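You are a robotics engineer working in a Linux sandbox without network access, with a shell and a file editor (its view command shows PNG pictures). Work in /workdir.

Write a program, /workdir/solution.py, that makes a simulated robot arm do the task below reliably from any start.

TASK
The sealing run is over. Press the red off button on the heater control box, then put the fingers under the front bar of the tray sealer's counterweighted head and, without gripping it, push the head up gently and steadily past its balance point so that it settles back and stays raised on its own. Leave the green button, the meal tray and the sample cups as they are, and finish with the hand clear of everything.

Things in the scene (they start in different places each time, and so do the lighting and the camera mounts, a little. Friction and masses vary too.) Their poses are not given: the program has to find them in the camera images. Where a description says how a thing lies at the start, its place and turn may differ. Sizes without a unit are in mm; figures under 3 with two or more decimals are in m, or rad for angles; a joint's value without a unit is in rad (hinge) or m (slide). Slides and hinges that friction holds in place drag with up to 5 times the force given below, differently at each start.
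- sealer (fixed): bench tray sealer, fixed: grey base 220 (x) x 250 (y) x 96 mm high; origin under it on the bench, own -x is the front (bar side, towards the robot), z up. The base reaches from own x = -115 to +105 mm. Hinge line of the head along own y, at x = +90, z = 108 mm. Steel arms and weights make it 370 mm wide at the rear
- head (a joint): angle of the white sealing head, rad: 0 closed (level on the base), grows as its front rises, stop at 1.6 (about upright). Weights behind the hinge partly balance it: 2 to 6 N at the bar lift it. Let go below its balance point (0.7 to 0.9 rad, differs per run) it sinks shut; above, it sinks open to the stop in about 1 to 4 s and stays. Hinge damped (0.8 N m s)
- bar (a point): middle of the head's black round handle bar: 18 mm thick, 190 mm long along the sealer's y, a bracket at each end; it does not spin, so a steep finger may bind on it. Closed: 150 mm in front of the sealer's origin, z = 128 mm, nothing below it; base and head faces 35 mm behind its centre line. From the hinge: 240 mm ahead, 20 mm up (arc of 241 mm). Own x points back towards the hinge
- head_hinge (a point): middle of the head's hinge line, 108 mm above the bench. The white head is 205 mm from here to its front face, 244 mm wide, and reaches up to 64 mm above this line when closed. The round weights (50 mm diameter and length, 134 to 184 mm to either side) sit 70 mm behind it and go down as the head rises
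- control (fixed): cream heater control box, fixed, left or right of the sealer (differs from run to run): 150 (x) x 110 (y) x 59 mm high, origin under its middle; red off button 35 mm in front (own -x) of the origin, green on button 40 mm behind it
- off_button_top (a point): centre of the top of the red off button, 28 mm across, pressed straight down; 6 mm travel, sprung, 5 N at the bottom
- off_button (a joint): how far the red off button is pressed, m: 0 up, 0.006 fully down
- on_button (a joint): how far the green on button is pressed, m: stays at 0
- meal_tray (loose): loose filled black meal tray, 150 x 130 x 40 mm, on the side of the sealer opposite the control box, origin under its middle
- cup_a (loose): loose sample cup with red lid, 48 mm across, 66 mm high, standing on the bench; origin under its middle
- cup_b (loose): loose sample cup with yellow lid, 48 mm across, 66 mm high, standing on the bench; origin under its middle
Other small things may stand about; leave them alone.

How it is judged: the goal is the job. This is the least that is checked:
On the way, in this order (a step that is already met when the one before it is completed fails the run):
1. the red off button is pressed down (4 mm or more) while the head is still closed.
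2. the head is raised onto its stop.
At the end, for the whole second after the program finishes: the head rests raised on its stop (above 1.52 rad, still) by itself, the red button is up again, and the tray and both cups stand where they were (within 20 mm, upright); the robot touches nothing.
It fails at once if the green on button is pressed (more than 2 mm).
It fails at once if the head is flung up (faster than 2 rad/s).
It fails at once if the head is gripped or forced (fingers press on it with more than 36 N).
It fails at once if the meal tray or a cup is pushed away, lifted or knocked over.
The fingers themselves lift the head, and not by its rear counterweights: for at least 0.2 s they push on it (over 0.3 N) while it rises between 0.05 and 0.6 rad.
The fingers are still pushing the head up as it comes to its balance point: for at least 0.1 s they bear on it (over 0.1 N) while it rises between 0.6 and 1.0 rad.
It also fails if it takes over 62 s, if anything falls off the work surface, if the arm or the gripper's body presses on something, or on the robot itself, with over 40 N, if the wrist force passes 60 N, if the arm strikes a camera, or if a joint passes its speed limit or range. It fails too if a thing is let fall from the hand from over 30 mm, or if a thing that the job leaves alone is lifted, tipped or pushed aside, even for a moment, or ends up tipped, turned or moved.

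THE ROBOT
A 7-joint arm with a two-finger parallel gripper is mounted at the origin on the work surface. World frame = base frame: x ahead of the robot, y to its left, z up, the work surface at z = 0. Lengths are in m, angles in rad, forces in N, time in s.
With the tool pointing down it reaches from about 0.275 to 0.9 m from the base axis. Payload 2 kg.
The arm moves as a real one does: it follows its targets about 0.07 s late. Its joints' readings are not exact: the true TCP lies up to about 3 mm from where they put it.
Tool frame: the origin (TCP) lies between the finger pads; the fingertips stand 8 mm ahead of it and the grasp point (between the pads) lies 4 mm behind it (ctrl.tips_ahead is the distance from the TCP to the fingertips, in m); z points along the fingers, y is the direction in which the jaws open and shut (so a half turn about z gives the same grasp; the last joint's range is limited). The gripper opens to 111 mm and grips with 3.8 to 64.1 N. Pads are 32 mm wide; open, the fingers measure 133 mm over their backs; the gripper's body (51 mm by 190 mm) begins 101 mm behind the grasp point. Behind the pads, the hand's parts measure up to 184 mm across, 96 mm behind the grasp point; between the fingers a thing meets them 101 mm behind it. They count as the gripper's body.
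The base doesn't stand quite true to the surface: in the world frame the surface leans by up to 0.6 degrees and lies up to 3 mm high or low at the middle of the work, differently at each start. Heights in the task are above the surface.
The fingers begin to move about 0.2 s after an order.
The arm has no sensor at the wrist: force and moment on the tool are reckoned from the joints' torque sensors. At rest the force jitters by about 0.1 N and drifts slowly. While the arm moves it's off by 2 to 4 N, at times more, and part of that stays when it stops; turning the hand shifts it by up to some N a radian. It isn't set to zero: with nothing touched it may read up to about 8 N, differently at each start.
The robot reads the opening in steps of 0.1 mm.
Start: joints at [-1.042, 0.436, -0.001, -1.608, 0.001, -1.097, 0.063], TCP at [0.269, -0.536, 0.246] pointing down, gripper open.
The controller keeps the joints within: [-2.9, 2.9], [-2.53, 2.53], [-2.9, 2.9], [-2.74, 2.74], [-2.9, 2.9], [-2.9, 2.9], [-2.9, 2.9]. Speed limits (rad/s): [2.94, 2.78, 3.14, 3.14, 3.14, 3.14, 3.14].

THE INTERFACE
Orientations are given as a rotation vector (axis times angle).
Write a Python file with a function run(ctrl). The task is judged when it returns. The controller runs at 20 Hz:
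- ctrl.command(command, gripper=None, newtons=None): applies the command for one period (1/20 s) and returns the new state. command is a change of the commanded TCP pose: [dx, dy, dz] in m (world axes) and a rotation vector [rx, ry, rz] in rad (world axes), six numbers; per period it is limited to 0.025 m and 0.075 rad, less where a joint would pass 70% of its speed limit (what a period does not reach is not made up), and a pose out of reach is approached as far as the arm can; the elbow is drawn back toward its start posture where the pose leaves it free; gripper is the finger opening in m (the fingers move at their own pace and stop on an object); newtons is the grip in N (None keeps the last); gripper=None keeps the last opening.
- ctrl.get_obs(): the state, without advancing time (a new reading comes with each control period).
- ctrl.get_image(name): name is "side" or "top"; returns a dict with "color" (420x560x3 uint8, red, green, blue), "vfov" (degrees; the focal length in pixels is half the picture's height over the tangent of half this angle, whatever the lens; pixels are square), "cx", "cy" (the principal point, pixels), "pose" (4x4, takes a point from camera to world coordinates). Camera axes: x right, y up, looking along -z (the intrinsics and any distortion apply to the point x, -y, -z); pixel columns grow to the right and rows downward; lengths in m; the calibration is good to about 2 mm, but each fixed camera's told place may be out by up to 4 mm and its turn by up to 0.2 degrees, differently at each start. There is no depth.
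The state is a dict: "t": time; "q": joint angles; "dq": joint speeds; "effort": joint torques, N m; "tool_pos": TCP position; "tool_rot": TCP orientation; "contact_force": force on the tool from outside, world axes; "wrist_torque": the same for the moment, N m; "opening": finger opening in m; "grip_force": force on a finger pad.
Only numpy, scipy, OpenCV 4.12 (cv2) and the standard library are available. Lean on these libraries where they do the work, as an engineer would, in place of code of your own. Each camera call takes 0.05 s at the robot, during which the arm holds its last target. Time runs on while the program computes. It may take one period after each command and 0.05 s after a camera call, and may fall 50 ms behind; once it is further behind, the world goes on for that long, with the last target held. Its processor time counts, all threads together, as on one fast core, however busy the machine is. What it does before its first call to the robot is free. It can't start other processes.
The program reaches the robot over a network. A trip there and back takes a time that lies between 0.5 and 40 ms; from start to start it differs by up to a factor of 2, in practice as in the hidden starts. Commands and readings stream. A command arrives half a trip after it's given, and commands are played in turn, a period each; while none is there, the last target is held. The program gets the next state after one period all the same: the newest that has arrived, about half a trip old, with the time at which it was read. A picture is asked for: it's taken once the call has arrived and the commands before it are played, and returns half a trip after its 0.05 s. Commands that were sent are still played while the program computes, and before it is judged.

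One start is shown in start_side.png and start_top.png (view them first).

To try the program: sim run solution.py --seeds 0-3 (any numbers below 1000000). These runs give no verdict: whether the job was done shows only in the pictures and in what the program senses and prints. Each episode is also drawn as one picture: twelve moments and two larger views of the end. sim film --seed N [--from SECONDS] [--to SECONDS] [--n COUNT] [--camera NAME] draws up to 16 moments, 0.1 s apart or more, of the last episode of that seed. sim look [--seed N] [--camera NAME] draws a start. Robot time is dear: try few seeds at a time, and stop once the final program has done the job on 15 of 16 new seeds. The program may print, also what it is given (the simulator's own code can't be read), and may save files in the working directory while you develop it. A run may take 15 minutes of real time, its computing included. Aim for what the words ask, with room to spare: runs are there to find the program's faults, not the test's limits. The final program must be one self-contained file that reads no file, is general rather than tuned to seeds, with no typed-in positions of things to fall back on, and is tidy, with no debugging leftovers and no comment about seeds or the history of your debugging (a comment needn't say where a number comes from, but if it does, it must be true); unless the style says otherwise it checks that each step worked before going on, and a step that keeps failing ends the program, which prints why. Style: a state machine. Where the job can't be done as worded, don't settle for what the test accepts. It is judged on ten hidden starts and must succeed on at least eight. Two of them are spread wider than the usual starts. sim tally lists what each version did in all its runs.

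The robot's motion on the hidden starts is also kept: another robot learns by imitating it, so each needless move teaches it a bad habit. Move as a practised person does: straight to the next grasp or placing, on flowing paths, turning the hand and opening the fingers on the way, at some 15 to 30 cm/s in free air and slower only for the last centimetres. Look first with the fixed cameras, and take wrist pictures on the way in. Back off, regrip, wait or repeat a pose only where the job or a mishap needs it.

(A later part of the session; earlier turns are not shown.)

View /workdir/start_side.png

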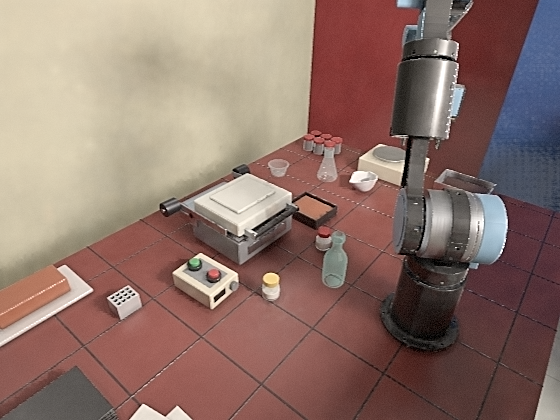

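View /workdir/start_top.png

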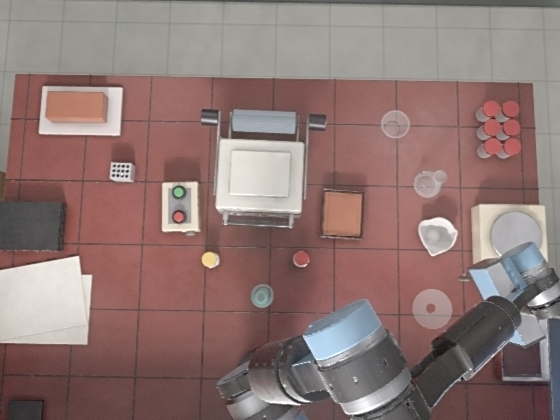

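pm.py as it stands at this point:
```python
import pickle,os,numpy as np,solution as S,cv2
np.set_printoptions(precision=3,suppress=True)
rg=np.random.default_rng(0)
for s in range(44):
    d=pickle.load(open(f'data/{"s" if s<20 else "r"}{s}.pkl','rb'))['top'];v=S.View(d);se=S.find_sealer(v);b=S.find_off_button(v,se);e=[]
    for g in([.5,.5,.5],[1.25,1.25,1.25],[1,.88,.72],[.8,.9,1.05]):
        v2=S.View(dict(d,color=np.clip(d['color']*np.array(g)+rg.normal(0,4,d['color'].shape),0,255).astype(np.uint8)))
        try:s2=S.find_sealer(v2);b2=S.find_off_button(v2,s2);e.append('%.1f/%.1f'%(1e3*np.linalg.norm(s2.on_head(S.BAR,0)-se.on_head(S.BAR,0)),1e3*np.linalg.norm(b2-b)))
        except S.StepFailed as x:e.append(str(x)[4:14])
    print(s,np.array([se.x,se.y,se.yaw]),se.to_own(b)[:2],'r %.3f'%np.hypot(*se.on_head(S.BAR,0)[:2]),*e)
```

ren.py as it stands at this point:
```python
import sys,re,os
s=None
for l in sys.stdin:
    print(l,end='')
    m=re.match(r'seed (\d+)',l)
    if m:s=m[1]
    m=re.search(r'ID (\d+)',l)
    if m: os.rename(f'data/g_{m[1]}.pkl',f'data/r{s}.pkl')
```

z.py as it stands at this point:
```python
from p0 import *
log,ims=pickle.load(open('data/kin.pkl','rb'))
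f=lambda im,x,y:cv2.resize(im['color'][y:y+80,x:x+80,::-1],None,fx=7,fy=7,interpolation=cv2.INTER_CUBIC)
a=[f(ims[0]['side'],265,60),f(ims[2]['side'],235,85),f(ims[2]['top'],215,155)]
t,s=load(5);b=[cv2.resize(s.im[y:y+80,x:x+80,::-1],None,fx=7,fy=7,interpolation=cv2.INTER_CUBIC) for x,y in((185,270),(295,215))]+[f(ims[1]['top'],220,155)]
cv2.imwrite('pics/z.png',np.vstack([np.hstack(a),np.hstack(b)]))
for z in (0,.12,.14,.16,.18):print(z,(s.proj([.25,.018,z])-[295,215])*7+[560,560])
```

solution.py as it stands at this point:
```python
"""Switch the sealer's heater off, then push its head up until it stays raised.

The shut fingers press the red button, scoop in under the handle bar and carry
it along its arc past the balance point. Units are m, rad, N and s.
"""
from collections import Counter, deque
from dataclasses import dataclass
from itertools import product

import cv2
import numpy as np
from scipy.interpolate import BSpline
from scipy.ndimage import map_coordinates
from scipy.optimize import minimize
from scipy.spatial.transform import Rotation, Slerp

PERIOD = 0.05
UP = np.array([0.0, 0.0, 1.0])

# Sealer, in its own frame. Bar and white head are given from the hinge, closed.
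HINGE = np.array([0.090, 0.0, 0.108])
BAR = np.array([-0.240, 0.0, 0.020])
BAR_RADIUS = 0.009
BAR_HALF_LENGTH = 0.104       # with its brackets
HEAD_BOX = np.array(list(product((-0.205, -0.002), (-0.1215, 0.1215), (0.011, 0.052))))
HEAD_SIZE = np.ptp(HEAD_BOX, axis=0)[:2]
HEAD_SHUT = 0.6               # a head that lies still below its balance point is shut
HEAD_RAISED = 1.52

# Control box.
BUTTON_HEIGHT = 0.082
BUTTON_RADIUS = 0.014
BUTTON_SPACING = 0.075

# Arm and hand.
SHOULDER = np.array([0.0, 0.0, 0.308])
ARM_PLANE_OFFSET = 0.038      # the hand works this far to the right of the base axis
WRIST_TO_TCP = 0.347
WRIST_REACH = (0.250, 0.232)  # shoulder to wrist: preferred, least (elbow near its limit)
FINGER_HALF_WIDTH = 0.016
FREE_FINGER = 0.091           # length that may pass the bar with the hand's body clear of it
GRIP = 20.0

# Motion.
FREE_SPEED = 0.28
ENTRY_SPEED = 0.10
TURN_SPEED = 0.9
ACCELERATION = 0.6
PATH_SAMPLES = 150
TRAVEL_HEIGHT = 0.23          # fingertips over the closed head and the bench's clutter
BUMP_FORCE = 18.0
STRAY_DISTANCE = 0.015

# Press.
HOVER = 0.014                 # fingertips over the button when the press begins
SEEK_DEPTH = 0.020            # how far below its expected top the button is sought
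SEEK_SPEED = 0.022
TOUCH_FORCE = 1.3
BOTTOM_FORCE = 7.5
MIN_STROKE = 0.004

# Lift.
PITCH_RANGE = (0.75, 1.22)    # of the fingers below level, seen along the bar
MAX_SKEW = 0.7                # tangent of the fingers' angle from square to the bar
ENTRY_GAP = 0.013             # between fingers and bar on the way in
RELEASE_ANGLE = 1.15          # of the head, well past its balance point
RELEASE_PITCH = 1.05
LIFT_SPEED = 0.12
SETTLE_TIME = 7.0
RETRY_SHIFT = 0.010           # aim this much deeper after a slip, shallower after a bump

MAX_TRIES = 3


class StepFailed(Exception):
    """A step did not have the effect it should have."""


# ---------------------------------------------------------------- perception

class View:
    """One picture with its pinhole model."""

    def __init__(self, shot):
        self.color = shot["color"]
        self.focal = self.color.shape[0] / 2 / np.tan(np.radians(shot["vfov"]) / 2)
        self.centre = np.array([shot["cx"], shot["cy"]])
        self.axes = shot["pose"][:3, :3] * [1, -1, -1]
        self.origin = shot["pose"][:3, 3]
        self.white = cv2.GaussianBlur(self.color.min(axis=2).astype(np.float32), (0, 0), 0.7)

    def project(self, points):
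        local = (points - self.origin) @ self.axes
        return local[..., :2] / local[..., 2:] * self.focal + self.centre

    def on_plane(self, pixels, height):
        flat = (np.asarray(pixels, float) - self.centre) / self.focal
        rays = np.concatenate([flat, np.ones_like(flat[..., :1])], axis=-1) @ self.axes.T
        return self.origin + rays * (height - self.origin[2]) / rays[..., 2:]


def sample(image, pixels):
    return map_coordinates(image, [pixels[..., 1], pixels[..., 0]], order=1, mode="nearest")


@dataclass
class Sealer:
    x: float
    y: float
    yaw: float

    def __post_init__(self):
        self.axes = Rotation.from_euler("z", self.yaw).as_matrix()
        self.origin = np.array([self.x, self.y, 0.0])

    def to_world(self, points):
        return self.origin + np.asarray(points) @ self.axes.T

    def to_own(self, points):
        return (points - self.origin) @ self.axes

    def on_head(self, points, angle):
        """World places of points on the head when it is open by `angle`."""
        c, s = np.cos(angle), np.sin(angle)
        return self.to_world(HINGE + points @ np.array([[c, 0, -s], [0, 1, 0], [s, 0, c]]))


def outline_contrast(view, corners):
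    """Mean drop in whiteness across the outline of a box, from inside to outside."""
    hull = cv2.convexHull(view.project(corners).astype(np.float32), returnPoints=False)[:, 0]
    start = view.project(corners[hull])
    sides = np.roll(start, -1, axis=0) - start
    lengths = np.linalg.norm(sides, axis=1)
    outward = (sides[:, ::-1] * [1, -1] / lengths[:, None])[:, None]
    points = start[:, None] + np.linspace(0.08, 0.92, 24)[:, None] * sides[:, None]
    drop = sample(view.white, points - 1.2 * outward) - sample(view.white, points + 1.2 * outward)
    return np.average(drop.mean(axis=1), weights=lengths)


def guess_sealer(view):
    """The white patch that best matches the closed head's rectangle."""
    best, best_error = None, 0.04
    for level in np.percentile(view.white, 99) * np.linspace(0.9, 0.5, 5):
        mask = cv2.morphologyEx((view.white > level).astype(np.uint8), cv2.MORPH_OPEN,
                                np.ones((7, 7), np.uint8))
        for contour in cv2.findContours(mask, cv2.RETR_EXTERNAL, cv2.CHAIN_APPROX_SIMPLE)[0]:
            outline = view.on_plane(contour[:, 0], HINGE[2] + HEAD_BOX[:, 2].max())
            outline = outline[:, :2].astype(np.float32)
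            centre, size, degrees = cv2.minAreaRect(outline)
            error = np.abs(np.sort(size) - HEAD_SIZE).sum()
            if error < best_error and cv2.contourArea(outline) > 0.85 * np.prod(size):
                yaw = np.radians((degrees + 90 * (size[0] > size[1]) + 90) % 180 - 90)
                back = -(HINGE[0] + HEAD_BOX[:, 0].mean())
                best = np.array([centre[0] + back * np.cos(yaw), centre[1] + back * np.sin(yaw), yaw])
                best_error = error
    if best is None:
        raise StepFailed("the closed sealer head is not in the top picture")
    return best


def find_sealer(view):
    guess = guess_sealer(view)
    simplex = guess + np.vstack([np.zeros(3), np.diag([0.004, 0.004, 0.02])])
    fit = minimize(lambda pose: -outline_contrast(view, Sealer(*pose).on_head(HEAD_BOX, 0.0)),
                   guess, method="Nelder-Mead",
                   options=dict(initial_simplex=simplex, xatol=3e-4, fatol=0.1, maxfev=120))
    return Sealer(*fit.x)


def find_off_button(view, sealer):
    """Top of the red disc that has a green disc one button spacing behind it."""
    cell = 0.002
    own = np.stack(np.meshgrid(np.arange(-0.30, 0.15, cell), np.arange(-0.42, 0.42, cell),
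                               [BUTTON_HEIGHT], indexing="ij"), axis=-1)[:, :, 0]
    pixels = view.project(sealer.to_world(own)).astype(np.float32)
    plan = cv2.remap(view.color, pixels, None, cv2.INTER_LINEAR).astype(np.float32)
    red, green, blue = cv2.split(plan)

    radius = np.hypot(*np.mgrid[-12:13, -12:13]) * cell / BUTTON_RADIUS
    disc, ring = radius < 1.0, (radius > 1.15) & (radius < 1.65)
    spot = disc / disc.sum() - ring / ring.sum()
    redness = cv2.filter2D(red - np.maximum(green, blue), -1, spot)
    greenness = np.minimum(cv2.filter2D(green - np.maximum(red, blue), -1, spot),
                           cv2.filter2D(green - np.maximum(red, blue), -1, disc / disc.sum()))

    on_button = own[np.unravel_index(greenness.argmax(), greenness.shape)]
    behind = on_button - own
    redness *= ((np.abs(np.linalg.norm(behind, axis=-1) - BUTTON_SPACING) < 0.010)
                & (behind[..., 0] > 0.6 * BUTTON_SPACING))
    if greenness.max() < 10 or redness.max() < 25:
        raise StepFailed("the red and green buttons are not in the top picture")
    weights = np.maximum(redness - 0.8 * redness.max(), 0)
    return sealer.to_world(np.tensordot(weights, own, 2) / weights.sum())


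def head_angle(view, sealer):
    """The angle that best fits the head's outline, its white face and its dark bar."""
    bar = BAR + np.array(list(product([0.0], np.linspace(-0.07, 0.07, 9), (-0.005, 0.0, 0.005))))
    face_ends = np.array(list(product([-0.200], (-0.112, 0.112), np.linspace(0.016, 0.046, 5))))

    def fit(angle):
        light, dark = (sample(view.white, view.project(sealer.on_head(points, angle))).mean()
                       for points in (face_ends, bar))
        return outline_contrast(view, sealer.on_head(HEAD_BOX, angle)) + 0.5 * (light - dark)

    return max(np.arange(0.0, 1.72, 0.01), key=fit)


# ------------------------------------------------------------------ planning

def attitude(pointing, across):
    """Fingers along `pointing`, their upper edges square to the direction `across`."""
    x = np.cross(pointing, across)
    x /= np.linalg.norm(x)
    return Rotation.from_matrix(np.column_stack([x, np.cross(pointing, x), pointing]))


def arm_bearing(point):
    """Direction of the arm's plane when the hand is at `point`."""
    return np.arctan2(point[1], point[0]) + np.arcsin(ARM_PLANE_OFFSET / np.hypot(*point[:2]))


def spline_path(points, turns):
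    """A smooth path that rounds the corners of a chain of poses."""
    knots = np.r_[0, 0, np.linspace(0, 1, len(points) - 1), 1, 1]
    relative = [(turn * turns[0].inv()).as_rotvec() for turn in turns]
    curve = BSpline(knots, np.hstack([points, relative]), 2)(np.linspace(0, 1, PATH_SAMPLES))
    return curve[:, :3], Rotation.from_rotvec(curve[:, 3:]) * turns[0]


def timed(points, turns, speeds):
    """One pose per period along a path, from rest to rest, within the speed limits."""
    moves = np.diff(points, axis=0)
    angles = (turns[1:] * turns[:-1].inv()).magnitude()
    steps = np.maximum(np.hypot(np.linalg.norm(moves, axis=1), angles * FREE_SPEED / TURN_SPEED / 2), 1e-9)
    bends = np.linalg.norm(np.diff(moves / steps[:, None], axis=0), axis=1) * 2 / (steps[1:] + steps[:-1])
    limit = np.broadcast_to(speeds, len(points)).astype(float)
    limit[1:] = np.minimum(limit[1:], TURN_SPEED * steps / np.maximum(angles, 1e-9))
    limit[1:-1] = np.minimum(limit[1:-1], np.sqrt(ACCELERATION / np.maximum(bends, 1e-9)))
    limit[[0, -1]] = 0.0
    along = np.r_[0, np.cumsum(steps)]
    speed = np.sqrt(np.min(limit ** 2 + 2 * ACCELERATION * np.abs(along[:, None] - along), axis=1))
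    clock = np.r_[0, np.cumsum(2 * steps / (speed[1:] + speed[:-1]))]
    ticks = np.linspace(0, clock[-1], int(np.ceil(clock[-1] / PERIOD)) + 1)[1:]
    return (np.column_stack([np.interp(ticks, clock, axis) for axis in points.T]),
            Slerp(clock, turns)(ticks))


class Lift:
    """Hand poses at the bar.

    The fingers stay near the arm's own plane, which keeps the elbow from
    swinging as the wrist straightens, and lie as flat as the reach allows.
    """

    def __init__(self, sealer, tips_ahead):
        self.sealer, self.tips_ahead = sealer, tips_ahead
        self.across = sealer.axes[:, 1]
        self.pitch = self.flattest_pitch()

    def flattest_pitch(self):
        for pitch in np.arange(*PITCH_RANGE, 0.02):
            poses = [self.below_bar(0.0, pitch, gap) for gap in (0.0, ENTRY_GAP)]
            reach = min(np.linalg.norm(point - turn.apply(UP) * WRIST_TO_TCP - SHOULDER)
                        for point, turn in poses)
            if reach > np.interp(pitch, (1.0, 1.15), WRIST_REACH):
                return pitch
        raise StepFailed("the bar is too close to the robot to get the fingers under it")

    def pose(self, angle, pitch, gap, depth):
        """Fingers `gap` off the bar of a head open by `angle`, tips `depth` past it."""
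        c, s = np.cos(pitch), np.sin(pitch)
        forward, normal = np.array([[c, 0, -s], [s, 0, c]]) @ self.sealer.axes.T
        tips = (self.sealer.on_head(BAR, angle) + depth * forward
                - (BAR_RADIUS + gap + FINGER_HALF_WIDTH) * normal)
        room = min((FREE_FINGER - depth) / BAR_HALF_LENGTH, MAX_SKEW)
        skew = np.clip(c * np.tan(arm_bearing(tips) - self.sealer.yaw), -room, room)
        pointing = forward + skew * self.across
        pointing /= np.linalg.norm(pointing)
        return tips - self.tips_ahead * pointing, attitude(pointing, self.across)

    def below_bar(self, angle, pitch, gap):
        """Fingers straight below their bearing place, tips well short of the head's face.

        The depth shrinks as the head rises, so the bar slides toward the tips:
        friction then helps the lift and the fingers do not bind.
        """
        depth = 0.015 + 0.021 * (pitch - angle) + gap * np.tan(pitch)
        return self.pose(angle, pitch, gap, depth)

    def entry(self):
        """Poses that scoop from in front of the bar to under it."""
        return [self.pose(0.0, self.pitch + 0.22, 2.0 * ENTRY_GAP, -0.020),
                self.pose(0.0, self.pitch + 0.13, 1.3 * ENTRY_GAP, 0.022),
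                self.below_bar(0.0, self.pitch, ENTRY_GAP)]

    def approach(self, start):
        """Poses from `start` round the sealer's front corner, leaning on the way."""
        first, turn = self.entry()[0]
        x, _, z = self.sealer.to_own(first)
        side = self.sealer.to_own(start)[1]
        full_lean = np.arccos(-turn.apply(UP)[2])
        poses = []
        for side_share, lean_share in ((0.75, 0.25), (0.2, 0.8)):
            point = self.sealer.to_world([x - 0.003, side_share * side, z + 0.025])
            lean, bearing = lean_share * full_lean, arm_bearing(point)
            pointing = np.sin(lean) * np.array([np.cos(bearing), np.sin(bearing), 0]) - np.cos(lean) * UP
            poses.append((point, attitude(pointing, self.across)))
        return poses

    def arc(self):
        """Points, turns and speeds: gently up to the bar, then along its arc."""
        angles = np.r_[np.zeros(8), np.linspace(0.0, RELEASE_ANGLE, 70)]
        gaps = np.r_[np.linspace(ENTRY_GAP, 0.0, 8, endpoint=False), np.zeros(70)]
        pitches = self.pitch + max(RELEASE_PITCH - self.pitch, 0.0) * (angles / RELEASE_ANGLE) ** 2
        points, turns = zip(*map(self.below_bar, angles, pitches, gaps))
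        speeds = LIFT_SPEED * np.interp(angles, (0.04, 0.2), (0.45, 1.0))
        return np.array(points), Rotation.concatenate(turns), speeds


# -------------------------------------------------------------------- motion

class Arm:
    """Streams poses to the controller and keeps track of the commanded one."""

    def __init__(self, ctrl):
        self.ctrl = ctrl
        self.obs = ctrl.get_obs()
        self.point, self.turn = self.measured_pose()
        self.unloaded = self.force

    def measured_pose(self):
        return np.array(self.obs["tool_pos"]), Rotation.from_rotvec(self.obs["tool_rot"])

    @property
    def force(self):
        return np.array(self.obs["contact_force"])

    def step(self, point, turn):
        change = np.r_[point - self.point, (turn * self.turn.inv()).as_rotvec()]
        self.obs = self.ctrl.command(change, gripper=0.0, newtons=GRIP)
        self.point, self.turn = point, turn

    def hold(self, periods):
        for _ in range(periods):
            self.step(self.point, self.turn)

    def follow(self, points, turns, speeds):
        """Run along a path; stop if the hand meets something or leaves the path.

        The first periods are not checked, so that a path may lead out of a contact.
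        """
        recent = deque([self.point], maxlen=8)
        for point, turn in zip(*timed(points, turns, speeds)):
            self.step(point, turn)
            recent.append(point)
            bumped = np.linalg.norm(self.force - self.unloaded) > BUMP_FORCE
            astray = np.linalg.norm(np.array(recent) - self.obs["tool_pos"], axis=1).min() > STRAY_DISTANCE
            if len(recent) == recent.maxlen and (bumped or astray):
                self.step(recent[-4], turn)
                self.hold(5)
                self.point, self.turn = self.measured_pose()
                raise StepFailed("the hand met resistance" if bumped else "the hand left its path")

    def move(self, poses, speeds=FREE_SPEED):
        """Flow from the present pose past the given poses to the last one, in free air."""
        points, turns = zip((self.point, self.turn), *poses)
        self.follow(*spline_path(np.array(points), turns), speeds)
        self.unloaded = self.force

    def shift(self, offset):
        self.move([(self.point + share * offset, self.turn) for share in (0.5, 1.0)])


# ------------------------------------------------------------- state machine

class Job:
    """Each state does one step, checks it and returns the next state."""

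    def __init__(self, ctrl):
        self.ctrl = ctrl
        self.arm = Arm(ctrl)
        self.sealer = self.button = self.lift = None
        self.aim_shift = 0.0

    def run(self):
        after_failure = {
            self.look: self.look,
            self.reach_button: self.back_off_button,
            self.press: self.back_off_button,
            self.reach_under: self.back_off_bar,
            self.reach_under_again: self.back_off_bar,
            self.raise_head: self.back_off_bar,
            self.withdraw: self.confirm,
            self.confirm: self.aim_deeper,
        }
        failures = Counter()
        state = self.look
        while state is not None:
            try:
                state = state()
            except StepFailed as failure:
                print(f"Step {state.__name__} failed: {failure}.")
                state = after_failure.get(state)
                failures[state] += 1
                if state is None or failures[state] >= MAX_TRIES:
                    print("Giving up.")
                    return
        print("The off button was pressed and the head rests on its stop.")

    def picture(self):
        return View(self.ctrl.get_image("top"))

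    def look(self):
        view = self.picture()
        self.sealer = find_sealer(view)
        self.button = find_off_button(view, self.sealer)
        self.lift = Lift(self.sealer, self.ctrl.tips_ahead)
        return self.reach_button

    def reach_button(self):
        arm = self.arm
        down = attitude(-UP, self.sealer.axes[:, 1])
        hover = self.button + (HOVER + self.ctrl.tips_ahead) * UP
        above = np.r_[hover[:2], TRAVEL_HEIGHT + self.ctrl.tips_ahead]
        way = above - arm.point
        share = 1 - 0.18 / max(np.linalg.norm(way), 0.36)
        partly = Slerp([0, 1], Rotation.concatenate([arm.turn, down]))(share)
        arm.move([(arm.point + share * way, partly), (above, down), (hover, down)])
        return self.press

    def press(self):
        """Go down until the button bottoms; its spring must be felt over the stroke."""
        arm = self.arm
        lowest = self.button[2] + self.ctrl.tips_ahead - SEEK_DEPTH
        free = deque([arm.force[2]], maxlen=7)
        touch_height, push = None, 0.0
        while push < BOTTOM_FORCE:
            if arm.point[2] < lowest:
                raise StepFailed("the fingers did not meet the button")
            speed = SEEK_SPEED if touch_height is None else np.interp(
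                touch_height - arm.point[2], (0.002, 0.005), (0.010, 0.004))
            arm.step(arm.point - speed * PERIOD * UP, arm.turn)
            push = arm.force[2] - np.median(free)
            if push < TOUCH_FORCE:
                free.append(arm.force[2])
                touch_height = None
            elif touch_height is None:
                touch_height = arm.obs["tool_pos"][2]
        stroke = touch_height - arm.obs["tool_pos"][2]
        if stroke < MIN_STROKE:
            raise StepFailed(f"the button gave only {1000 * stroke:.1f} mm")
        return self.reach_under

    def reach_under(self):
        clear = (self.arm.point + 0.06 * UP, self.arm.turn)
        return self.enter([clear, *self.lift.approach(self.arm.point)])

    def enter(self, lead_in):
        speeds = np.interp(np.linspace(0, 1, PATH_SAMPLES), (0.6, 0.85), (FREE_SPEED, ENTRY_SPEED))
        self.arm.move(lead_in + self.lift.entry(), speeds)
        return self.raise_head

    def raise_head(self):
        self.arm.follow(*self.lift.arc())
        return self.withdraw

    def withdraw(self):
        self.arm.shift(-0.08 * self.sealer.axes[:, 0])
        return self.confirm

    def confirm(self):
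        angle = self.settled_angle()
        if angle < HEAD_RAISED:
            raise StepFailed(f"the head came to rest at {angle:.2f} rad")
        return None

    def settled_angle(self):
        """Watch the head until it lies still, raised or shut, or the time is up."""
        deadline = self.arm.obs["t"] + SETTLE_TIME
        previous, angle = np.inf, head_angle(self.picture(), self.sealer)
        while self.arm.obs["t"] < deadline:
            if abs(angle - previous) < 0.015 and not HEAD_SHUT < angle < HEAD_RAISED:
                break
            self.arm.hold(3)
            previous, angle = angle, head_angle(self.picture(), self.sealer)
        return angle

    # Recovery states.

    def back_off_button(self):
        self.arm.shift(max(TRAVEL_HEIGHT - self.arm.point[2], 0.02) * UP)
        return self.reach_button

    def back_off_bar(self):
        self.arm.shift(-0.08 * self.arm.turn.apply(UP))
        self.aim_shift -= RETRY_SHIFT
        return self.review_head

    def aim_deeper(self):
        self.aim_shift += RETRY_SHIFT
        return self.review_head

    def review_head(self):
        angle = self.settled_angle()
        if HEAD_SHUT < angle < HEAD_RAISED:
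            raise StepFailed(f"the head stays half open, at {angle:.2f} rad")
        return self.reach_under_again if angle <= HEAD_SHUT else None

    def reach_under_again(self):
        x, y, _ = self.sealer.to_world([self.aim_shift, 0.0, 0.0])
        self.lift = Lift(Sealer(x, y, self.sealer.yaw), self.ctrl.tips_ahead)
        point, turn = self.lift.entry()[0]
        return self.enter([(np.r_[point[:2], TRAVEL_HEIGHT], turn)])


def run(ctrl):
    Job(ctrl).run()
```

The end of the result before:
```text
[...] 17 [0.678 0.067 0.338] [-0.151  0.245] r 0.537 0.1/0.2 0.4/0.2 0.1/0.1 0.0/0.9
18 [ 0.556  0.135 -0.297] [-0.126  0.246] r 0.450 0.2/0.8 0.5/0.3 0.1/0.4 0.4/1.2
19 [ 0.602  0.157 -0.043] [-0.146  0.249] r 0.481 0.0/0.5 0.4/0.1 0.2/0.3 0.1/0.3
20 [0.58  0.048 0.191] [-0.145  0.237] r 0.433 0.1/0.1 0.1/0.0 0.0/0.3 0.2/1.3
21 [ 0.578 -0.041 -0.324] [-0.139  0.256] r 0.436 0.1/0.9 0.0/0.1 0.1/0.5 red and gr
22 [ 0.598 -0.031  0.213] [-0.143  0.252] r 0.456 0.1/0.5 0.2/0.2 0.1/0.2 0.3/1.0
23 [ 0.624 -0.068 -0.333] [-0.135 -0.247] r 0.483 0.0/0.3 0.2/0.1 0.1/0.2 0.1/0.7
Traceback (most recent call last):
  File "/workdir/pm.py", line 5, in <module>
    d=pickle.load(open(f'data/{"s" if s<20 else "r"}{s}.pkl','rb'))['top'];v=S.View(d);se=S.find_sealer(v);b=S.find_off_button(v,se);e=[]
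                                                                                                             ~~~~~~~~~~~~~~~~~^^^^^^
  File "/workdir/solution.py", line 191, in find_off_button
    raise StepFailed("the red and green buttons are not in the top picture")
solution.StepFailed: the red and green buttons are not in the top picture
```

```bash
cd /workdir; python - <<'E'
import pickle,cv2,numpy as np
ims=[]
for s in range(24,44):
    im=pickle.load(open(f'data/r{s}.pkl','rb'))['top']['color'][60:340,110:450,::-1].copy();cv2.putText(im,str(s),(3,15),0,.5,(0,255,255),1); ims.append(im)
cv2.imwrite('pics/z.png',np.vstack([np.hstack(ims[i:i+5]) for i in range(0,20,5)]))
cv2.imwrite('pics/z2.png',cv2.resize(ims[0],None,fx=4,fy=4,interpolation=cv2.INTER_CUBIC))
E
```

View /workdir/pics/z.png

View /workdir/pics/z2.png

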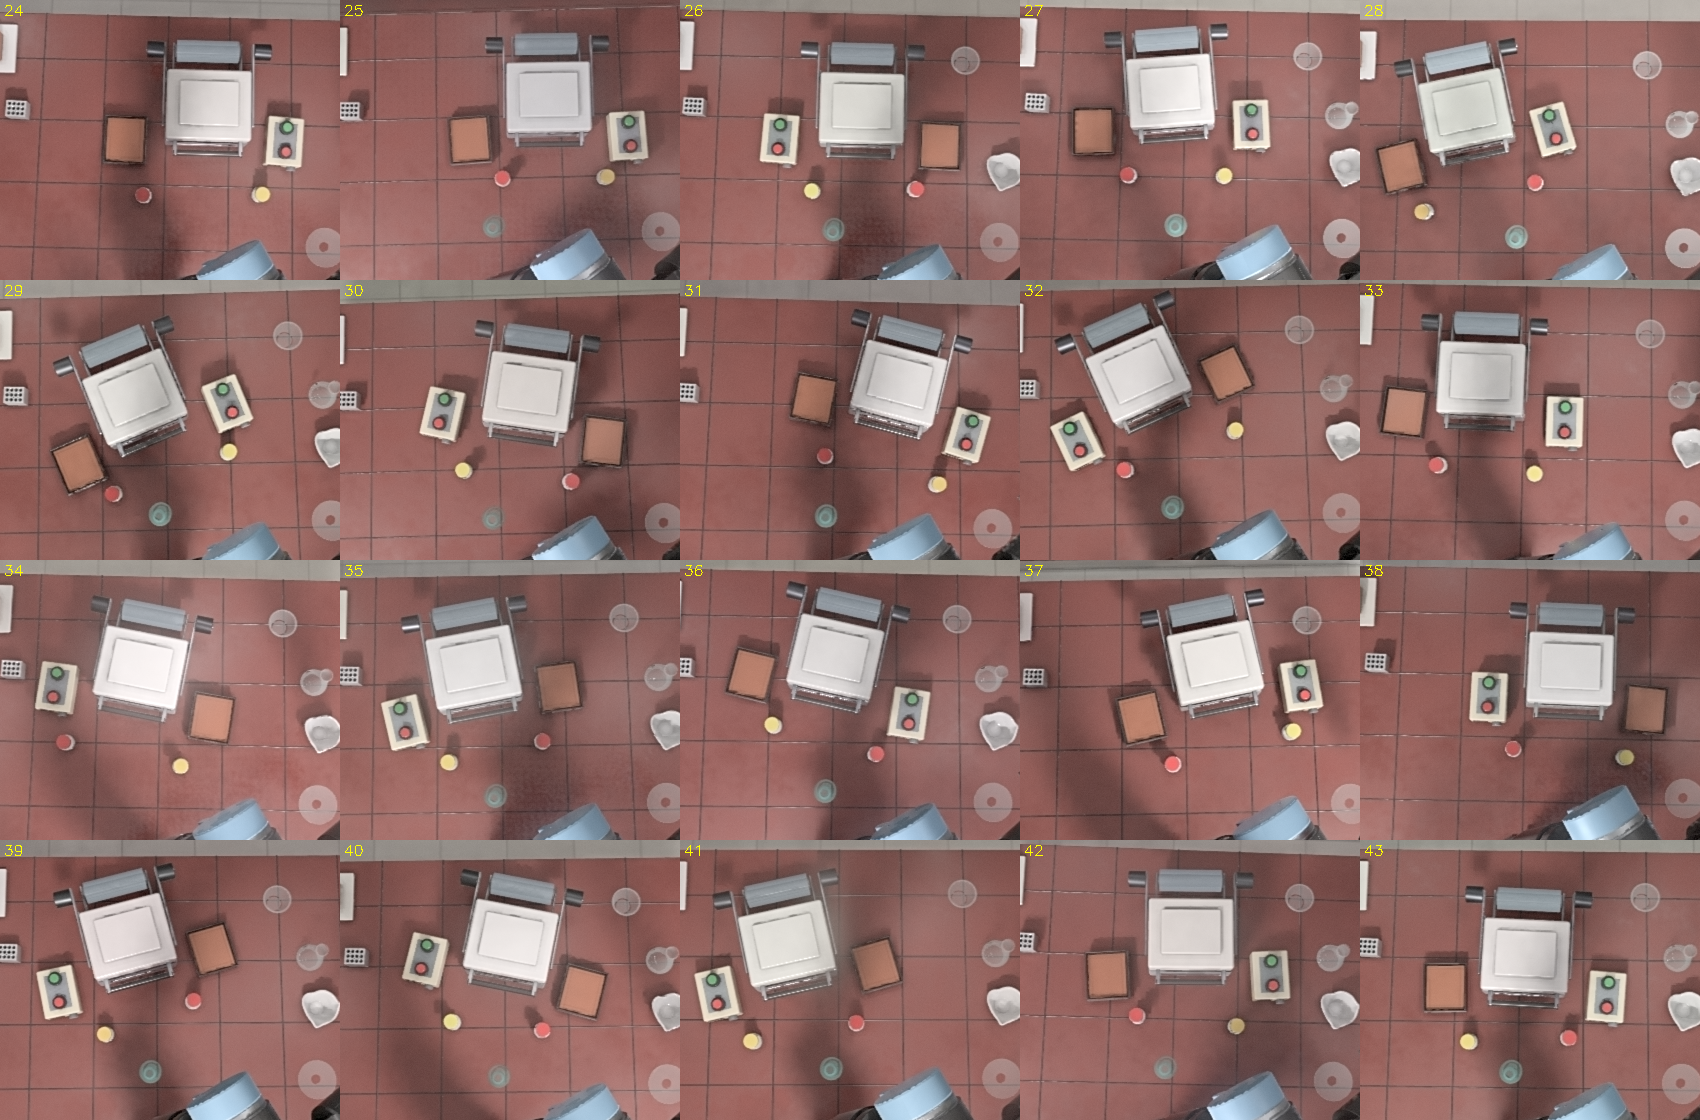

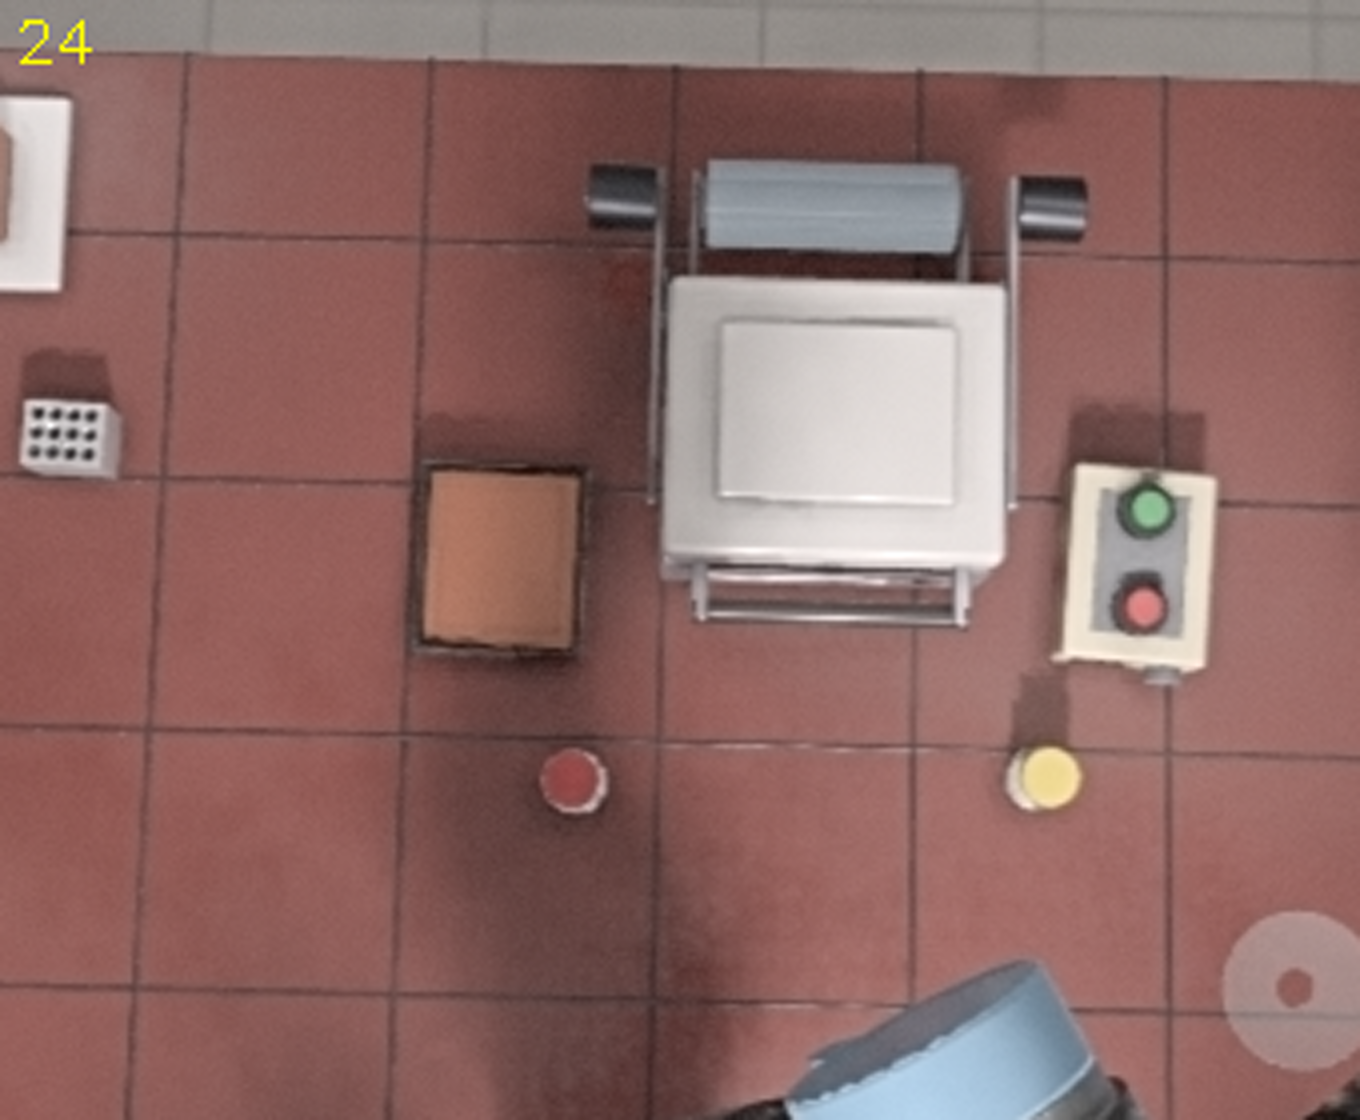

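```bash
cd /workdir; python - <<'E'
import pickle,numpy as np
src=open('solution.py').read().replace("    if greenness.max() < 10","    print('g',greenness.max(),on_button,'r',redness.max())\n    if greenness.max() < 10")
G={};exec(src,G)
for s in range(20,44):
    v=G['View'](pickle.load(open(f'data/r{s}.pkl','rb'))['top']);se=G['find_sealer'](v);print(s,np.round([se.x,se.y,se.yaw],3),end=' ')
    try:G['find_off_button'](v,se)
    except Exception as e:print(e)
E
```

```text
20 [0.58  0.048 0.191] g 30.178078 [-0.07   0.242  0.082] r 61.107635
21 [ 0.578 -0.041 -0.324] g 26.543627 [-0.064  0.252  0.082] r 51.559174
22 [ 0.598 -0.031  0.213] g 30.684483 [-0.068  0.256  0.082] r 62.518257
23 [ 0.624 -0.068 -0.333] g 28.162006 [-0.06  -0.25   0.082] r 57.559605
24 [ 1.021 -0.371 -1.573] g 1.110223e-15 [-0.116  0.176  0.082] r 1.2849752
the red and green buttons are not in the top picture
25 [ 0.638 -0.15  -0.015] g 22.94569 [-0.078 -0.25   0.082] r 43.33494
26 [ 0.62  -0.056 -0.006] g 26.208466 [-0.058  0.244  0.082] r 64.27605
27 [0.661 0.04  0.096] g 26.122444 [-0.072 -0.242  0.082] r 60.94532
28 [0.633 0.177 0.222] g 26.597815 [-0.066 -0.24   0.082] r 63.395565
29 [0.603 0.091 0.376] g 26.088978 [-0.082 -0.252  0.082] r 64.28442
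30 [ 0.622 -0.096 -0.171] g 25.34141 [-0.058  0.248  0.082] r 56.873737
31 [ 0.663 -0.189 -0.238] g 24.515856 [-0.052 -0.252  0.082] r 62.87497
32 [0.649 0.119 0.409] g 28.813423 [-0.06   0.256  0.082] r 63.845104
33 [ 0.633  0.12  -0.017] g 29.84883 [-0.078 -0.246  0.082] r 57.907326
34 [ 0.629  0.051 -0.172] g 25.183928 [-0.066  0.254  0.082] r 48.259945
35 [0.636 0.077 0.173] g 25.432388 [-0.08   0.244  0.082] r 52.01376
36 [ 0.654 -0.01  -0.207] g 23.933928 [-0.074 -0.25   0.082] r 54.191994
37 [ 0.653 -0.084  0.188] g 26.852985 [-0.076 -0.256  0.082] r 72.03214
38 [ 0.61  -0.128 -0.029] g 26.334791 [-0.054  0.238  0.082] r 52.5121
39 [0.662 0.083 0.255] g 28.750984 [-0.064  0.25   0.082] r 64.731
40 [ 0.653 -0.025 -0.204] g 24.37075 [-0.06   0.25   0.082] r 53.489254
41 [0.621 0.154 0.221] g 28.234606 [-0.056  0.244  0.082] r 63.730324
42 [ 0.656 -0.045  0.024] g 24.983097 [-0.078 -0.246  0.082] r 49.55009
43 [ 0.598 -0.018 -0.036] g 27.293812 [-0.07  -0.25   0.082] r 60.76875
```

```bash
cd /workdir; python - <<'E'
s=open('solution.py').read()
def rep(a,b):
    global s
    assert a in s,a
    s=s.replace(a,b)
def between(a,b,new):
    global s
    i=s.index(a);j=s.index(b,i);s=s[:i]+new+s[j:]
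between("def guess_sealer","    simplex =",'''def head_fit(view, sealer, angle):
    """How well the picture shows the head's outline, white face and dark bar."""
    light, dark = (sample(view.white, view.project(sealer.on_head(points, angle))).mean()
                   for points in (FACE_SPOTS, BAR_SPOTS))
    return outline_contrast(view, sealer.on_head(HEAD_BOX, angle)) + 0.5 * (light - dark)


def head_angle(view, sealer):
    return max(np.arange(0.0, 1.72, 0.01), key=lambda angle: head_fit(view, sealer, angle))


def sealer_candidates(view):
    """A rough (x, y, yaw) for each light rectangle of the closed head's size."""
    to_origin = -(HINGE[0] + HEAD_BOX[:, 0].mean())
    for level in np.percentile(view.white, 99) * np.linspace(0.9, 0.5, 5):
        mask = cv2.morphologyEx((view.white > level).astype(np.uint8), cv2.MORPH_OPEN,
                                np.ones((7, 7), np.uint8))
        for contour in cv2.findContours(mask, cv2.RETR_EXTERNAL, cv2.CHAIN_APPROX_SIMPLE)[0]:
            outline = view.on_plane(contour[:, 0], HEAD_TOP)[:, :2].astype(np.float32)
            (x, y), size, degrees = cv2.minAreaRect(outline)
            if (np.abs(np.sort(size) - HEAD_SIZE).sum() < 0.04
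                    and cv2.contourArea(outline) > 0.85 * np.prod(size)):
                yaw = np.radians((degrees + 90 * (size[0] > size[1]) + 90) % 180 - 90)
                yield np.array([x + to_origin * np.cos(yaw), y + to_origin * np.sin(yaw), yaw])


def find_sealer(view):
    guess = max(sealer_candidates(view), default=None,
                key=lambda pose: head_fit(view, Sealer(*pose), 0.0))
    if guess is None:
        raise StepFailed("the closed sealer head is not in the top picture")
''')
i=s.rindex("def head_angle");j=s.index("# ------------------------------------------------------------------ planning");s=s[:i]+s[j:]
rep("HEAD_SHUT = 0.6 ","""HEAD_TOP = HINGE[2] + HEAD_BOX[:, 2].max()
FACE_SPOTS = np.array(list(product([-0.200], (-0.112, 0.112), np.linspace(0.016, 0.046, 5))))
BAR_SPOTS = BAR + np.array(list(product([0.0], np.linspace(-0.07, 0.07, 9), (-0.005, 0.0, 0.005))))
HEAD_SHUT = 0.6 """)
rep('''    plan = cv2.remap(view.color, pixels, None, cv2.INTER_LINEAR).astype(np.float32)
    red, green, blue = cv2.split(plan)
''','''    plan = cv2.remap(view.color, pixels, None, cv2.INTER_LINEAR).astype(np.float32)
    head_white = cv2.getRectSubPix(view.color, (21, 21), view.project(sealer.to_world(HEAD_TOP * UP)))
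    red, green, blue = cv2.split(plan / np.median(head_white, axis=(0, 1)))
''')
rep("greenness.max() < 10 or redness.max() < 25","greenness.max() < 0.04 or redness.max() < 0.10")
open('solution.py','w').write(s)
E
python pm.py; python - <<'E'
import pickle,numpy as np,solution as S
w=[]
for s in range(44):
    v=S.View(pickle.load(open(f'/workdir/data/{"s" if s<20 else "r"}{s}.pkl','rb'))['top']);se=S.find_sealer(v)
    c=[(S.head_fit(v,S.Sealer(*p),0),np.linalg.norm(p-[se.x,se.y,se.yaw])<.05) for p in S.sealer_candidates(v)]
    w.append((round(max(a for a,b in c if b)),sum(b for a,b in c).item(),round(max([a for a,b in c if not b],default=-99))))
print(w)
E
```

```text
0 [ 0.61   0.022 -0.13 ] [-0.142 -0.241] r 0.463 0.0/0.2 0.2/0.3 0.0/0.1 0.1/0.4
1 [ 0.671 -0.025  0.174] [-0.141 -0.253] r 0.525 0.1/0.7 0.2/0.1 0.1/0.1 0.2/0.3
2 [ 0.661  0.004 -0.439] [-0.151 -0.242] r 0.529 0.0/0.2 0.4/0.4 0.0/0.4 0.2/0.2
3 [0.615 0.058 0.269] [-0.135 -0.25 ] r 0.470 0.1/0.2 0.2/0.6 0.1/0.2 0.1/0.7
4 [ 0.614 -0.001 -0.21 ] [-0.133 -0.244] r 0.468 0.0/0.4 0.1/0.1 0.1/0.3 0.1/0.4
5 [0.592 0.11  0.278] [-0.155  0.247] r 0.453 0.0/0.6 0.0/0.1 0.0/0.2 0.2/0.3
6 [ 0.588  0.053 -0.191] [-0.127  0.25 ] r 0.448 0.2/0.4 0.4/0.3 0.1/0.3 0.2/0.5
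7 [ 0.573 -0.057 -0.308] [-0.132 -0.249] r 0.430 0.1/0.5 0.2/0.4 0.1/0.0 0.1/0.1
8 [ 0.626 -0.065 -0.309] [-0.131  0.246] r 0.483 0.0/0.4 0.2/0.4 0.0/0.1 0.1/0.5
9 [ 0.607 -0.061  0.155] [-0.136  0.25 ] r 0.467 0.1/0.2 0.2/0.6 0.1/0.1 0.2/0.2
10 [ 0.651 -0.028 -0.273] [-0.145 -0.242] r 0.507 0.1/0.3 0.4/0.3 0.1/0.6 0.1/0.5
11 [ 0.654 -0.035 -0.215] [-0.152  0.254] r 0.507 0.1/0.2 0.2/0.3 0.0/0.0 0.2/0.1
12 [0.606 0.157 0.107] [-0.13 -0.24] r 0.478 0.2/1.0 0.4/0.2 0.0/0.1 0.2/0.2
13 [0.594 0.104 0.323] [-0.13  -0.237] r 0.456 0.2/0.4 0.2/0.3 0.1/0.3 0.4/0.2
14 [ 0.681  0.01  -0.128] [-0.137  0.246] r 0.533 0.2/0.5 0.2/0.2 0.0/0.4 0.1/0.3
15 [ 0.582 -0.019 -0.432] [-0.14   0.242] r 0.448 0.0/0.3 0.3/0.1 0.0/0.1 0.1/0.6
16 [ 0.657 -0.113 -0.31 ] [-0.156 -0.245] r 0.519 0.0/1.0 0.2/0.2 0.0/0.3 0.1/0.3
17 [0.678 0.067 0.338] [-0.151  0.245] r 0.537 0.1/0.2 0.4/0.2 0.1/0.1 0.0/0.1
18 [ 0.556  0.135 -0.297] [-0.126  0.246] r 0.450 0.1/0.7 0.4/0.3 0.1/0.2 0.3/0.4
19 [ 0.602  0.157 -0.043] [-0.147  0.249] r 0.481 0.0/0.6 0.4/0.0 0.2/0.1 0.1/0.4
20 [0.58  0.048 0.191] [-0.145  0.237] r 0.433 0.1/0.1 0.1/0.0 0.0/0.3 0.2/0.3
21 [ 0.578 -0.041 -0.324] [-0.139  0.256] r 0.436 0.1/0.9 0.0/0.2 0.1/0.3 0.2/0.1
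22 [ 0.598 -0.031  0.213] [-0.143  0.252] r 0.456 0.1/0.5 0.2/0.3 0.1/0.2 0.3/0.3
23 [ 0.624 -0.068 -0.333] [-0.135 -0.247] r 0.483 0.0/0.4 0.2/0.0 0.1/0.1 0.1/0.3
24 [ 0.638 -0.116 -0.009] [-0.134 -0.239] r 0.501 0.0/0.6 0.5/0.3 0.0/0.2 0.0/0.3
25 [ 0.638 -0.15  -0.015] [-0.152 -0.253] r 0.510 0.1/0.2 0.3/0.1 0.1/0.5 0.1/0.2
26 [ 0.62  -0.056 -0.006] [-0.132  0.249] r 0.473 0.1/0.0 0.2/0.1 0.1/0.1 0.2/0.2
27 [0.661 0.04  0.096] [-0.148 -0.239] r 0.512 0.2/0.6 0.5/0.2 0.1/0.0 0.1/0.1
28 [0.633 0.177 0.222] [-0.143 -0.245] r 0.507 0.1/0.3 0.2/0.0 0.1/0.1 0.1/0.2
29 [0.603 0.091 0.376] [-0.157 -0.251] r 0.465 0.1/0.4 0.3/0.0 0.0/0.2 0.1/0.1
30 [ 0.622 -0.096 -0.171] [-0.133  0.253] r 0.479 0.0/0.7 0.2/0.1 0.1/0.2 0.0/0.2
31 [ 0.663 -0.189 -0.238] [-0.128 -0.248] r 0.540 0.0/0.8 0.2/0.2 0.1/0.4 red and gr
32 [0.649 0.119 0.409] [-0.136  0.254] r 0.515 0.1/0.6 0.2/0.1 0.0/0.3 0.1/0.4
33 [ 0.633  0.12  -0.017] [-0.153 -0.246] r 0.498 0.1/0.3 0.3/0.2 0.1/0.2 0.1/0.2
34 [ 0.629  0.051 -0.172] [-0.141  0.249] r 0.488 0.0/0.7 0.4/0.2 0.1/0.2 0.1/0.2
35 [0.636 0.077 0.173] [-0.155  0.238] r 0.491 0.1/0.4 0.2/0.4 0.0/0.2 0.1/0.1
36 [ 0.654 -0.01  -0.207] [-0.15  -0.255] r 0.507 0.5/0.3 0.7/0.5 0.3/0.1 0.5/0.4
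37 [ 0.653 -0.084  0.188] [-0.152 -0.251] r 0.518 0.0/0.7 0.1/0.3 0.1/0.2 0.0/0.2
38 [ 0.61  -0.128 -0.029] [-0.129  0.238] r 0.476 0.1/0.8 0.1/0.1 0.1/0.3 0.1/0.3
39 [0.662 0.083 0.255] [-0.14   0.253] r 0.519 0.1/0.3 0.2/0.2 0.1/0.1 0.1/0.2
40 [ 0.653 -0.025 -0.204] [-0.135  0.252] r 0.506 0.1/0.4 0.2/0.3 0.1/0.1 0.2/0.3
41 [0.621 0.154 0.221] [-0.132  0.243] r 0.490 0.1/0.2 0.3/0.4 0.6/0.5 0.2/0.2
42 [ 0.656 -0.045  0.024] [-0.154 -0.25 ] r 0.508 0.0/0.9 0.1/0.3 0.1/0.5 0.1/0.3
43 [ 0.598 -0.018 -0.036] [-0.146 -0.247] r 0.448 0.0/0.3 0.1/0.4 0.3/0.0 0.2/0.4
[(93, 3, 59), (142, 5, -99), (125, 3, 53), (129, 3, -99), (119, 3, -99), (145, 4, 61), (114, 3, 44), (87, 3, 40), (99, 3, 0), (132, 4, -99), (124, 3, 55), (72, 4, -99), (120, 4, 31), (122, 4, -99), (106, 4, 49), (108, 4, -99), (111, 3, -99), (63, 3, -99), (108, 4, -99), (105, 4, 61), (114, 3, 57), (130, 2, -3), (106, 4, -99), (62, 2, -99), (38, 3, -7), (105, 3, -99), (96, 3, -99), (90, 3, -99), (108, 4, -99), (124, 3, -99), (108, 3, 66), (54, 2, 52), (100, 4, 70), (151, 4, -99), (115, 3, -99), (106, 3, -99), (88, 3, -13), (116, 4, -99), (125, 3, -99), (79, 3, -99), (122, 4, -99), (81, 3, 55), (116, 4, -8), (116, 3, 42)]
```

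```bash
cd /workdir; python - <<'E'
s=open('solution.py').read()
def rep(a,b):
    global s
    assert a in s,a
    s=s.replace(a,b)
rep('''def outline_contrast(view, corners):
    """Mean drop in whiteness across the outline of a box, from inside to outside."""''','''def outline_contrast(view, corners, band=1.2):
    """Mean drop in whiteness from `band` pixels inside a box's outline to as far outside."""''')
rep("points - 1.2 * outward","points - band * outward");rep("points + 1.2 * outward","points + band * outward")
i=s.index("def head_fit");j=s.index("def sealer_candidates")
s=s[:i]+'''def head_angle(view, sealer):
    """The angle that best fits the head's outline, its white face and its dark bar."""
    def fit(angle):
        light, dark = (sample(view.white, view.project(sealer.on_head(points, angle))).mean()
                       for points in (FACE_SPOTS, BAR_SPOTS))
        return outline_contrast(view, sealer.on_head(HEAD_BOX, angle)) + 0.5 * (light - dark)

    return max(np.arange(0.0, 1.72, 0.01), key=fit)


'''+s[j:]
i=s.index("def find_sealer");j=s.index("def find_off_button")
s=s[:i]+'''def find_sealer(view):
    """Take the rectangle that stands out most and fit the head's outline to it."""
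    def misfit(pose, band):
        return -outline_contrast(view, Sealer(*pose).on_head(HEAD_BOX, 0.0), band)

    pose = min(sealer_candidates(view), key=lambda pose: misfit(pose, 6.0), default=None)
    if pose is None:
        raise StepFailed("the closed sealer head is not in the top picture")
    for band in (3.0, 1.2):
        simplex = pose + band * np.vstack([np.zeros(3), np.diag([0.002, 0.002, 0.01])])
        pose = minimize(misfit, pose, (band,), method="Nelder-Mead",
                        options=dict(initial_simplex=simplex, xatol=5e-4, fatol=0.2, maxfev=80)).x
    return Sealer(*pose)


'''+s[j:]
open('solution.py','w').write(s)
E
python pm.py; python - <<'E'
import pickle,numpy as np,solution as S,time
w=[]
for s in range(44):
    v=S.View(pickle.load(open(f'/workdir/data/{"s" if s<20 else "r"}{s}.pkl','rb'))['top']);t=time.time();se=S.find_sealer(v);t=time.time()-t
    c=[(S.outline_contrast(v,S.Sealer(*p).on_head(S.HEAD_BOX,0),6),np.linalg.norm(p-[se.x,se.y,se.yaw])<.05) for p in S.sealer_candidates(v)]
    w.append((round(max(a for a,b in c if b)),round(max([a for a,b in c if not b],default=-99)),round(S.outline_contrast(v,se.on_head(S.HEAD_BOX,0)))))
print(w,t)
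E
```

```text
0 [ 0.61   0.022 -0.13 ] [-0.142 -0.241] r 0.463 0.0/0.2 0.2/0.3 0.0/0.1 0.0/0.4
1 [ 0.671 -0.026  0.174] [-0.141 -0.253] r 0.525 0.1/0.7 0.3/0.2 0.1/0.1 0.2/0.2
2 [ 0.661  0.004 -0.438] [-0.151 -0.242] r 0.529 0.0/0.2 0.4/0.4 0.1/0.4 0.2/0.3
3 [0.615 0.058 0.269] [-0.136 -0.25 ] r 0.470 0.1/0.2 0.2/0.5 0.0/0.2 0.1/0.7
4 [ 0.614 -0.001 -0.209] [-0.133 -0.244] r 0.468 0.2/0.4 0.2/0.1 0.2/0.4 0.1/0.4
5 [0.592 0.11  0.279] [-0.154  0.247] r 0.453 0.1/0.6 0.1/0.1 0.1/0.2 0.2/0.3
6 [ 0.588  0.053 -0.191] [-0.127  0.25 ] r 0.448 0.2/0.4 0.4/0.3 0.1/0.3 0.2/0.6
7 [ 0.573 -0.057 -0.308] [-0.132 -0.249] r 0.430 0.0/0.5 0.1/0.4 0.0/0.0 0.1/0.1
8 [ 0.626 -0.065 -0.309] [-0.131  0.246] r 0.483 0.0/0.4 0.3/0.4 0.1/0.2 0.1/0.5
9 [ 0.607 -0.061  0.155] [-0.136  0.25 ] r 0.467 0.1/0.2 0.2/0.6 0.1/0.0 0.2/0.2
10 [ 0.651 -0.027 -0.273] [-0.145 -0.242] r 0.507 0.1/0.3 0.3/0.3 0.1/0.6 0.1/0.5
11 [ 0.654 -0.035 -0.215] [-0.152  0.254] r 0.507 0.0/0.2 0.2/0.3 0.1/0.1 0.2/0.1
12 [0.606 0.157 0.107] [-0.13 -0.24] r 0.478 0.1/1.1 0.5/0.2 0.1/0.1 0.2/0.1
13 [0.594 0.104 0.322] [-0.129 -0.237] r 0.456 0.2/0.4 0.4/0.3 0.1/0.2 0.5/0.2
14 [ 0.681  0.01  -0.128] [-0.137  0.246] r 0.533 0.1/0.5 0.2/0.2 0.0/0.4 0.1/0.3
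15 [ 0.582 -0.019 -0.432] [-0.14   0.242] r 0.448 0.1/0.2 0.3/0.1 0.0/0.1 0.1/0.6
16 [ 0.657 -0.113 -0.31 ] [-0.156 -0.245] r 0.519 0.1/1.0 0.2/0.2 0.1/0.3 0.1/0.3
17 [0.678 0.067 0.338] [-0.151  0.245] r 0.537 0.0/0.2 0.4/0.2 0.1/0.1 0.0/0.0
18 [ 0.556  0.135 -0.297] [-0.126  0.246] r 0.450 0.0/0.8 0.5/0.2 0.0/0.2 0.4/0.4
19 [ 0.602  0.157 -0.043] [-0.147  0.249] r 0.481 0.0/0.6 0.4/0.0 0.2/0.1 0.2/0.4
20 [0.58  0.048 0.191] [-0.145  0.237] r 0.433 0.1/0.1 0.1/0.0 0.0/0.3 0.2/0.3
21 [ 0.579 -0.042 -0.324] [-0.139  0.256] r 0.436 0.1/0.9 0.1/0.2 0.0/0.2 0.1/0.1
22 [ 0.598 -0.031  0.213] [-0.143  0.252] r 0.456 0.0/0.5 0.2/0.3 0.0/0.2 0.3/0.3
23 [ 0.624 -0.068 -0.333] [-0.135 -0.247] r 0.483 0.1/0.4 0.2/0.0 0.1/0.1 0.1/0.3
24 [ 0.638 -0.116 -0.009] [-0.134 -0.239] r 0.501 0.0/0.6 0.6/0.3 0.0/0.2 0.1/0.3
25 [ 0.638 -0.15  -0.015] [-0.152 -0.253] r 0.510 0.2/0.1 0.1/0.2 0.1/0.5 0.2/0.2
26 [ 0.62  -0.056 -0.007] [-0.132  0.249] r 0.473 0.1/0.0 0.3/0.1 0.1/0.1 0.1/0.2
27 [0.661 0.04  0.096] [-0.148 -0.239] r 0.512 0.2/0.6 0.4/0.2 0.0/0.0 0.1/0.1
28 [0.633 0.177 0.222] [-0.143 -0.245] r 0.507 0.1/0.3 0.1/0.0 0.0/0.1 0.1/0.2
29 [0.603 0.091 0.376] [-0.157 -0.251] r 0.465 0.0/0.4 0.2/0.0 0.0/0.2 0.0/0.1
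30 [ 0.622 -0.096 -0.171] [-0.133  0.253] r 0.479 0.0/0.7 0.2/0.1 0.0/0.2 0.1/0.2
31 [ 0.663 -0.189 -0.238] [-0.128 -0.248] r 0.540 0.1/0.9 0.2/0.2 0.1/0.4 0.2/0.0
32 [0.649 0.119 0.409] [-0.136  0.254] r 0.515 0.1/0.6 0.1/0.1 0.0/0.3 0.1/0.3
33 [ 0.633  0.12  -0.017] [-0.153 -0.246] r 0.498 0.1/0.3 0.3/0.2 0.1/0.2 0.1/0.2
34 [ 0.629  0.052 -0.172] [-0.141  0.249] r 0.488 0.1/0.7 0.4/0.2 0.1/0.2 0.1/0.2
35 [0.636 0.077 0.173] [-0.155  0.238] r 0.491 0.2/0.4 0.1/0.4 0.0/0.2 0.1/0.2
36 [ 0.654 -0.01  -0.205] [-0.151 -0.255] r 0.507 0.3/0.2 0.4/0.4 0.0/0.2 0.3/0.4
37 [ 0.653 -0.084  0.188] [-0.152 -0.251] r 0.518 0.0/0.7 0.0/0.3 0.1/0.2 0.1/0.2
38 [ 0.61  -0.128 -0.029] [-0.129  0.238] r 0.476 0.2/0.8 0.1/0.1 0.1/0.3 0.1/0.3
39 [0.662 0.083 0.255] [-0.139  0.253] r 0.519 0.1/0.3 0.3/0.2 0.1/0.1 0.2/0.2
40 [ 0.653 -0.025 -0.204] [-0.135  0.252] r 0.506 0.0/0.4 0.2/0.2 0.0/0.1 0.2/0.2
41 [0.621 0.154 0.222] [-0.132  0.243] r 0.490 0.1/0.2 0.1/0.4 0.4/0.5 0.3/0.2
42 [ 0.656 -0.045  0.024] [-0.154 -0.25 ] r 0.508 0.0/1.0 0.1/0.3 0.1/0.6 0.1/0.3
43 [ 0.598 -0.018 -0.036] [-0.146 -0.247] r 0.448 0.0/0.2 0.2/0.3 0.2/0.0 0.2/0.4
[(133, 64, 88), (149, -99, 92), (144, 63, 96), (139, -99, 92), (125, -99, 82), (150, 68, 100), (119, 66, 77), (128, 47, 88), (130, 77, 85), (141, -99, 98), (127, 73, 86), (142, -99, 92), (147, 65, 93), (126, -99, 84), (143, 78, 101), (125, -99, 82), (149, -99, 103), (126, -99, 87), (147, -99, 93), (126, 74, 81), (130, 82, 87), (108, 73, 75), (147, -99, 95), (119, -99, 82), (125, 15, 84), (117, -99, 74), (124, -99, 81), (146, -99, 95), (134, -99, 85), (136, -99, 90), (131, 84, 84), (131, 89, 88), (145, 82, 97), (136, -99, 91), (122, -99, 79), (126, -99, 90), (130, 80, 87), (154, -99, 102), (133, -99, 91), (143, -99, 96), (138, -99, 89), (124, 65, 83), (121, 70, 85), (133, 70, 93)] 0.04581737518310547
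```

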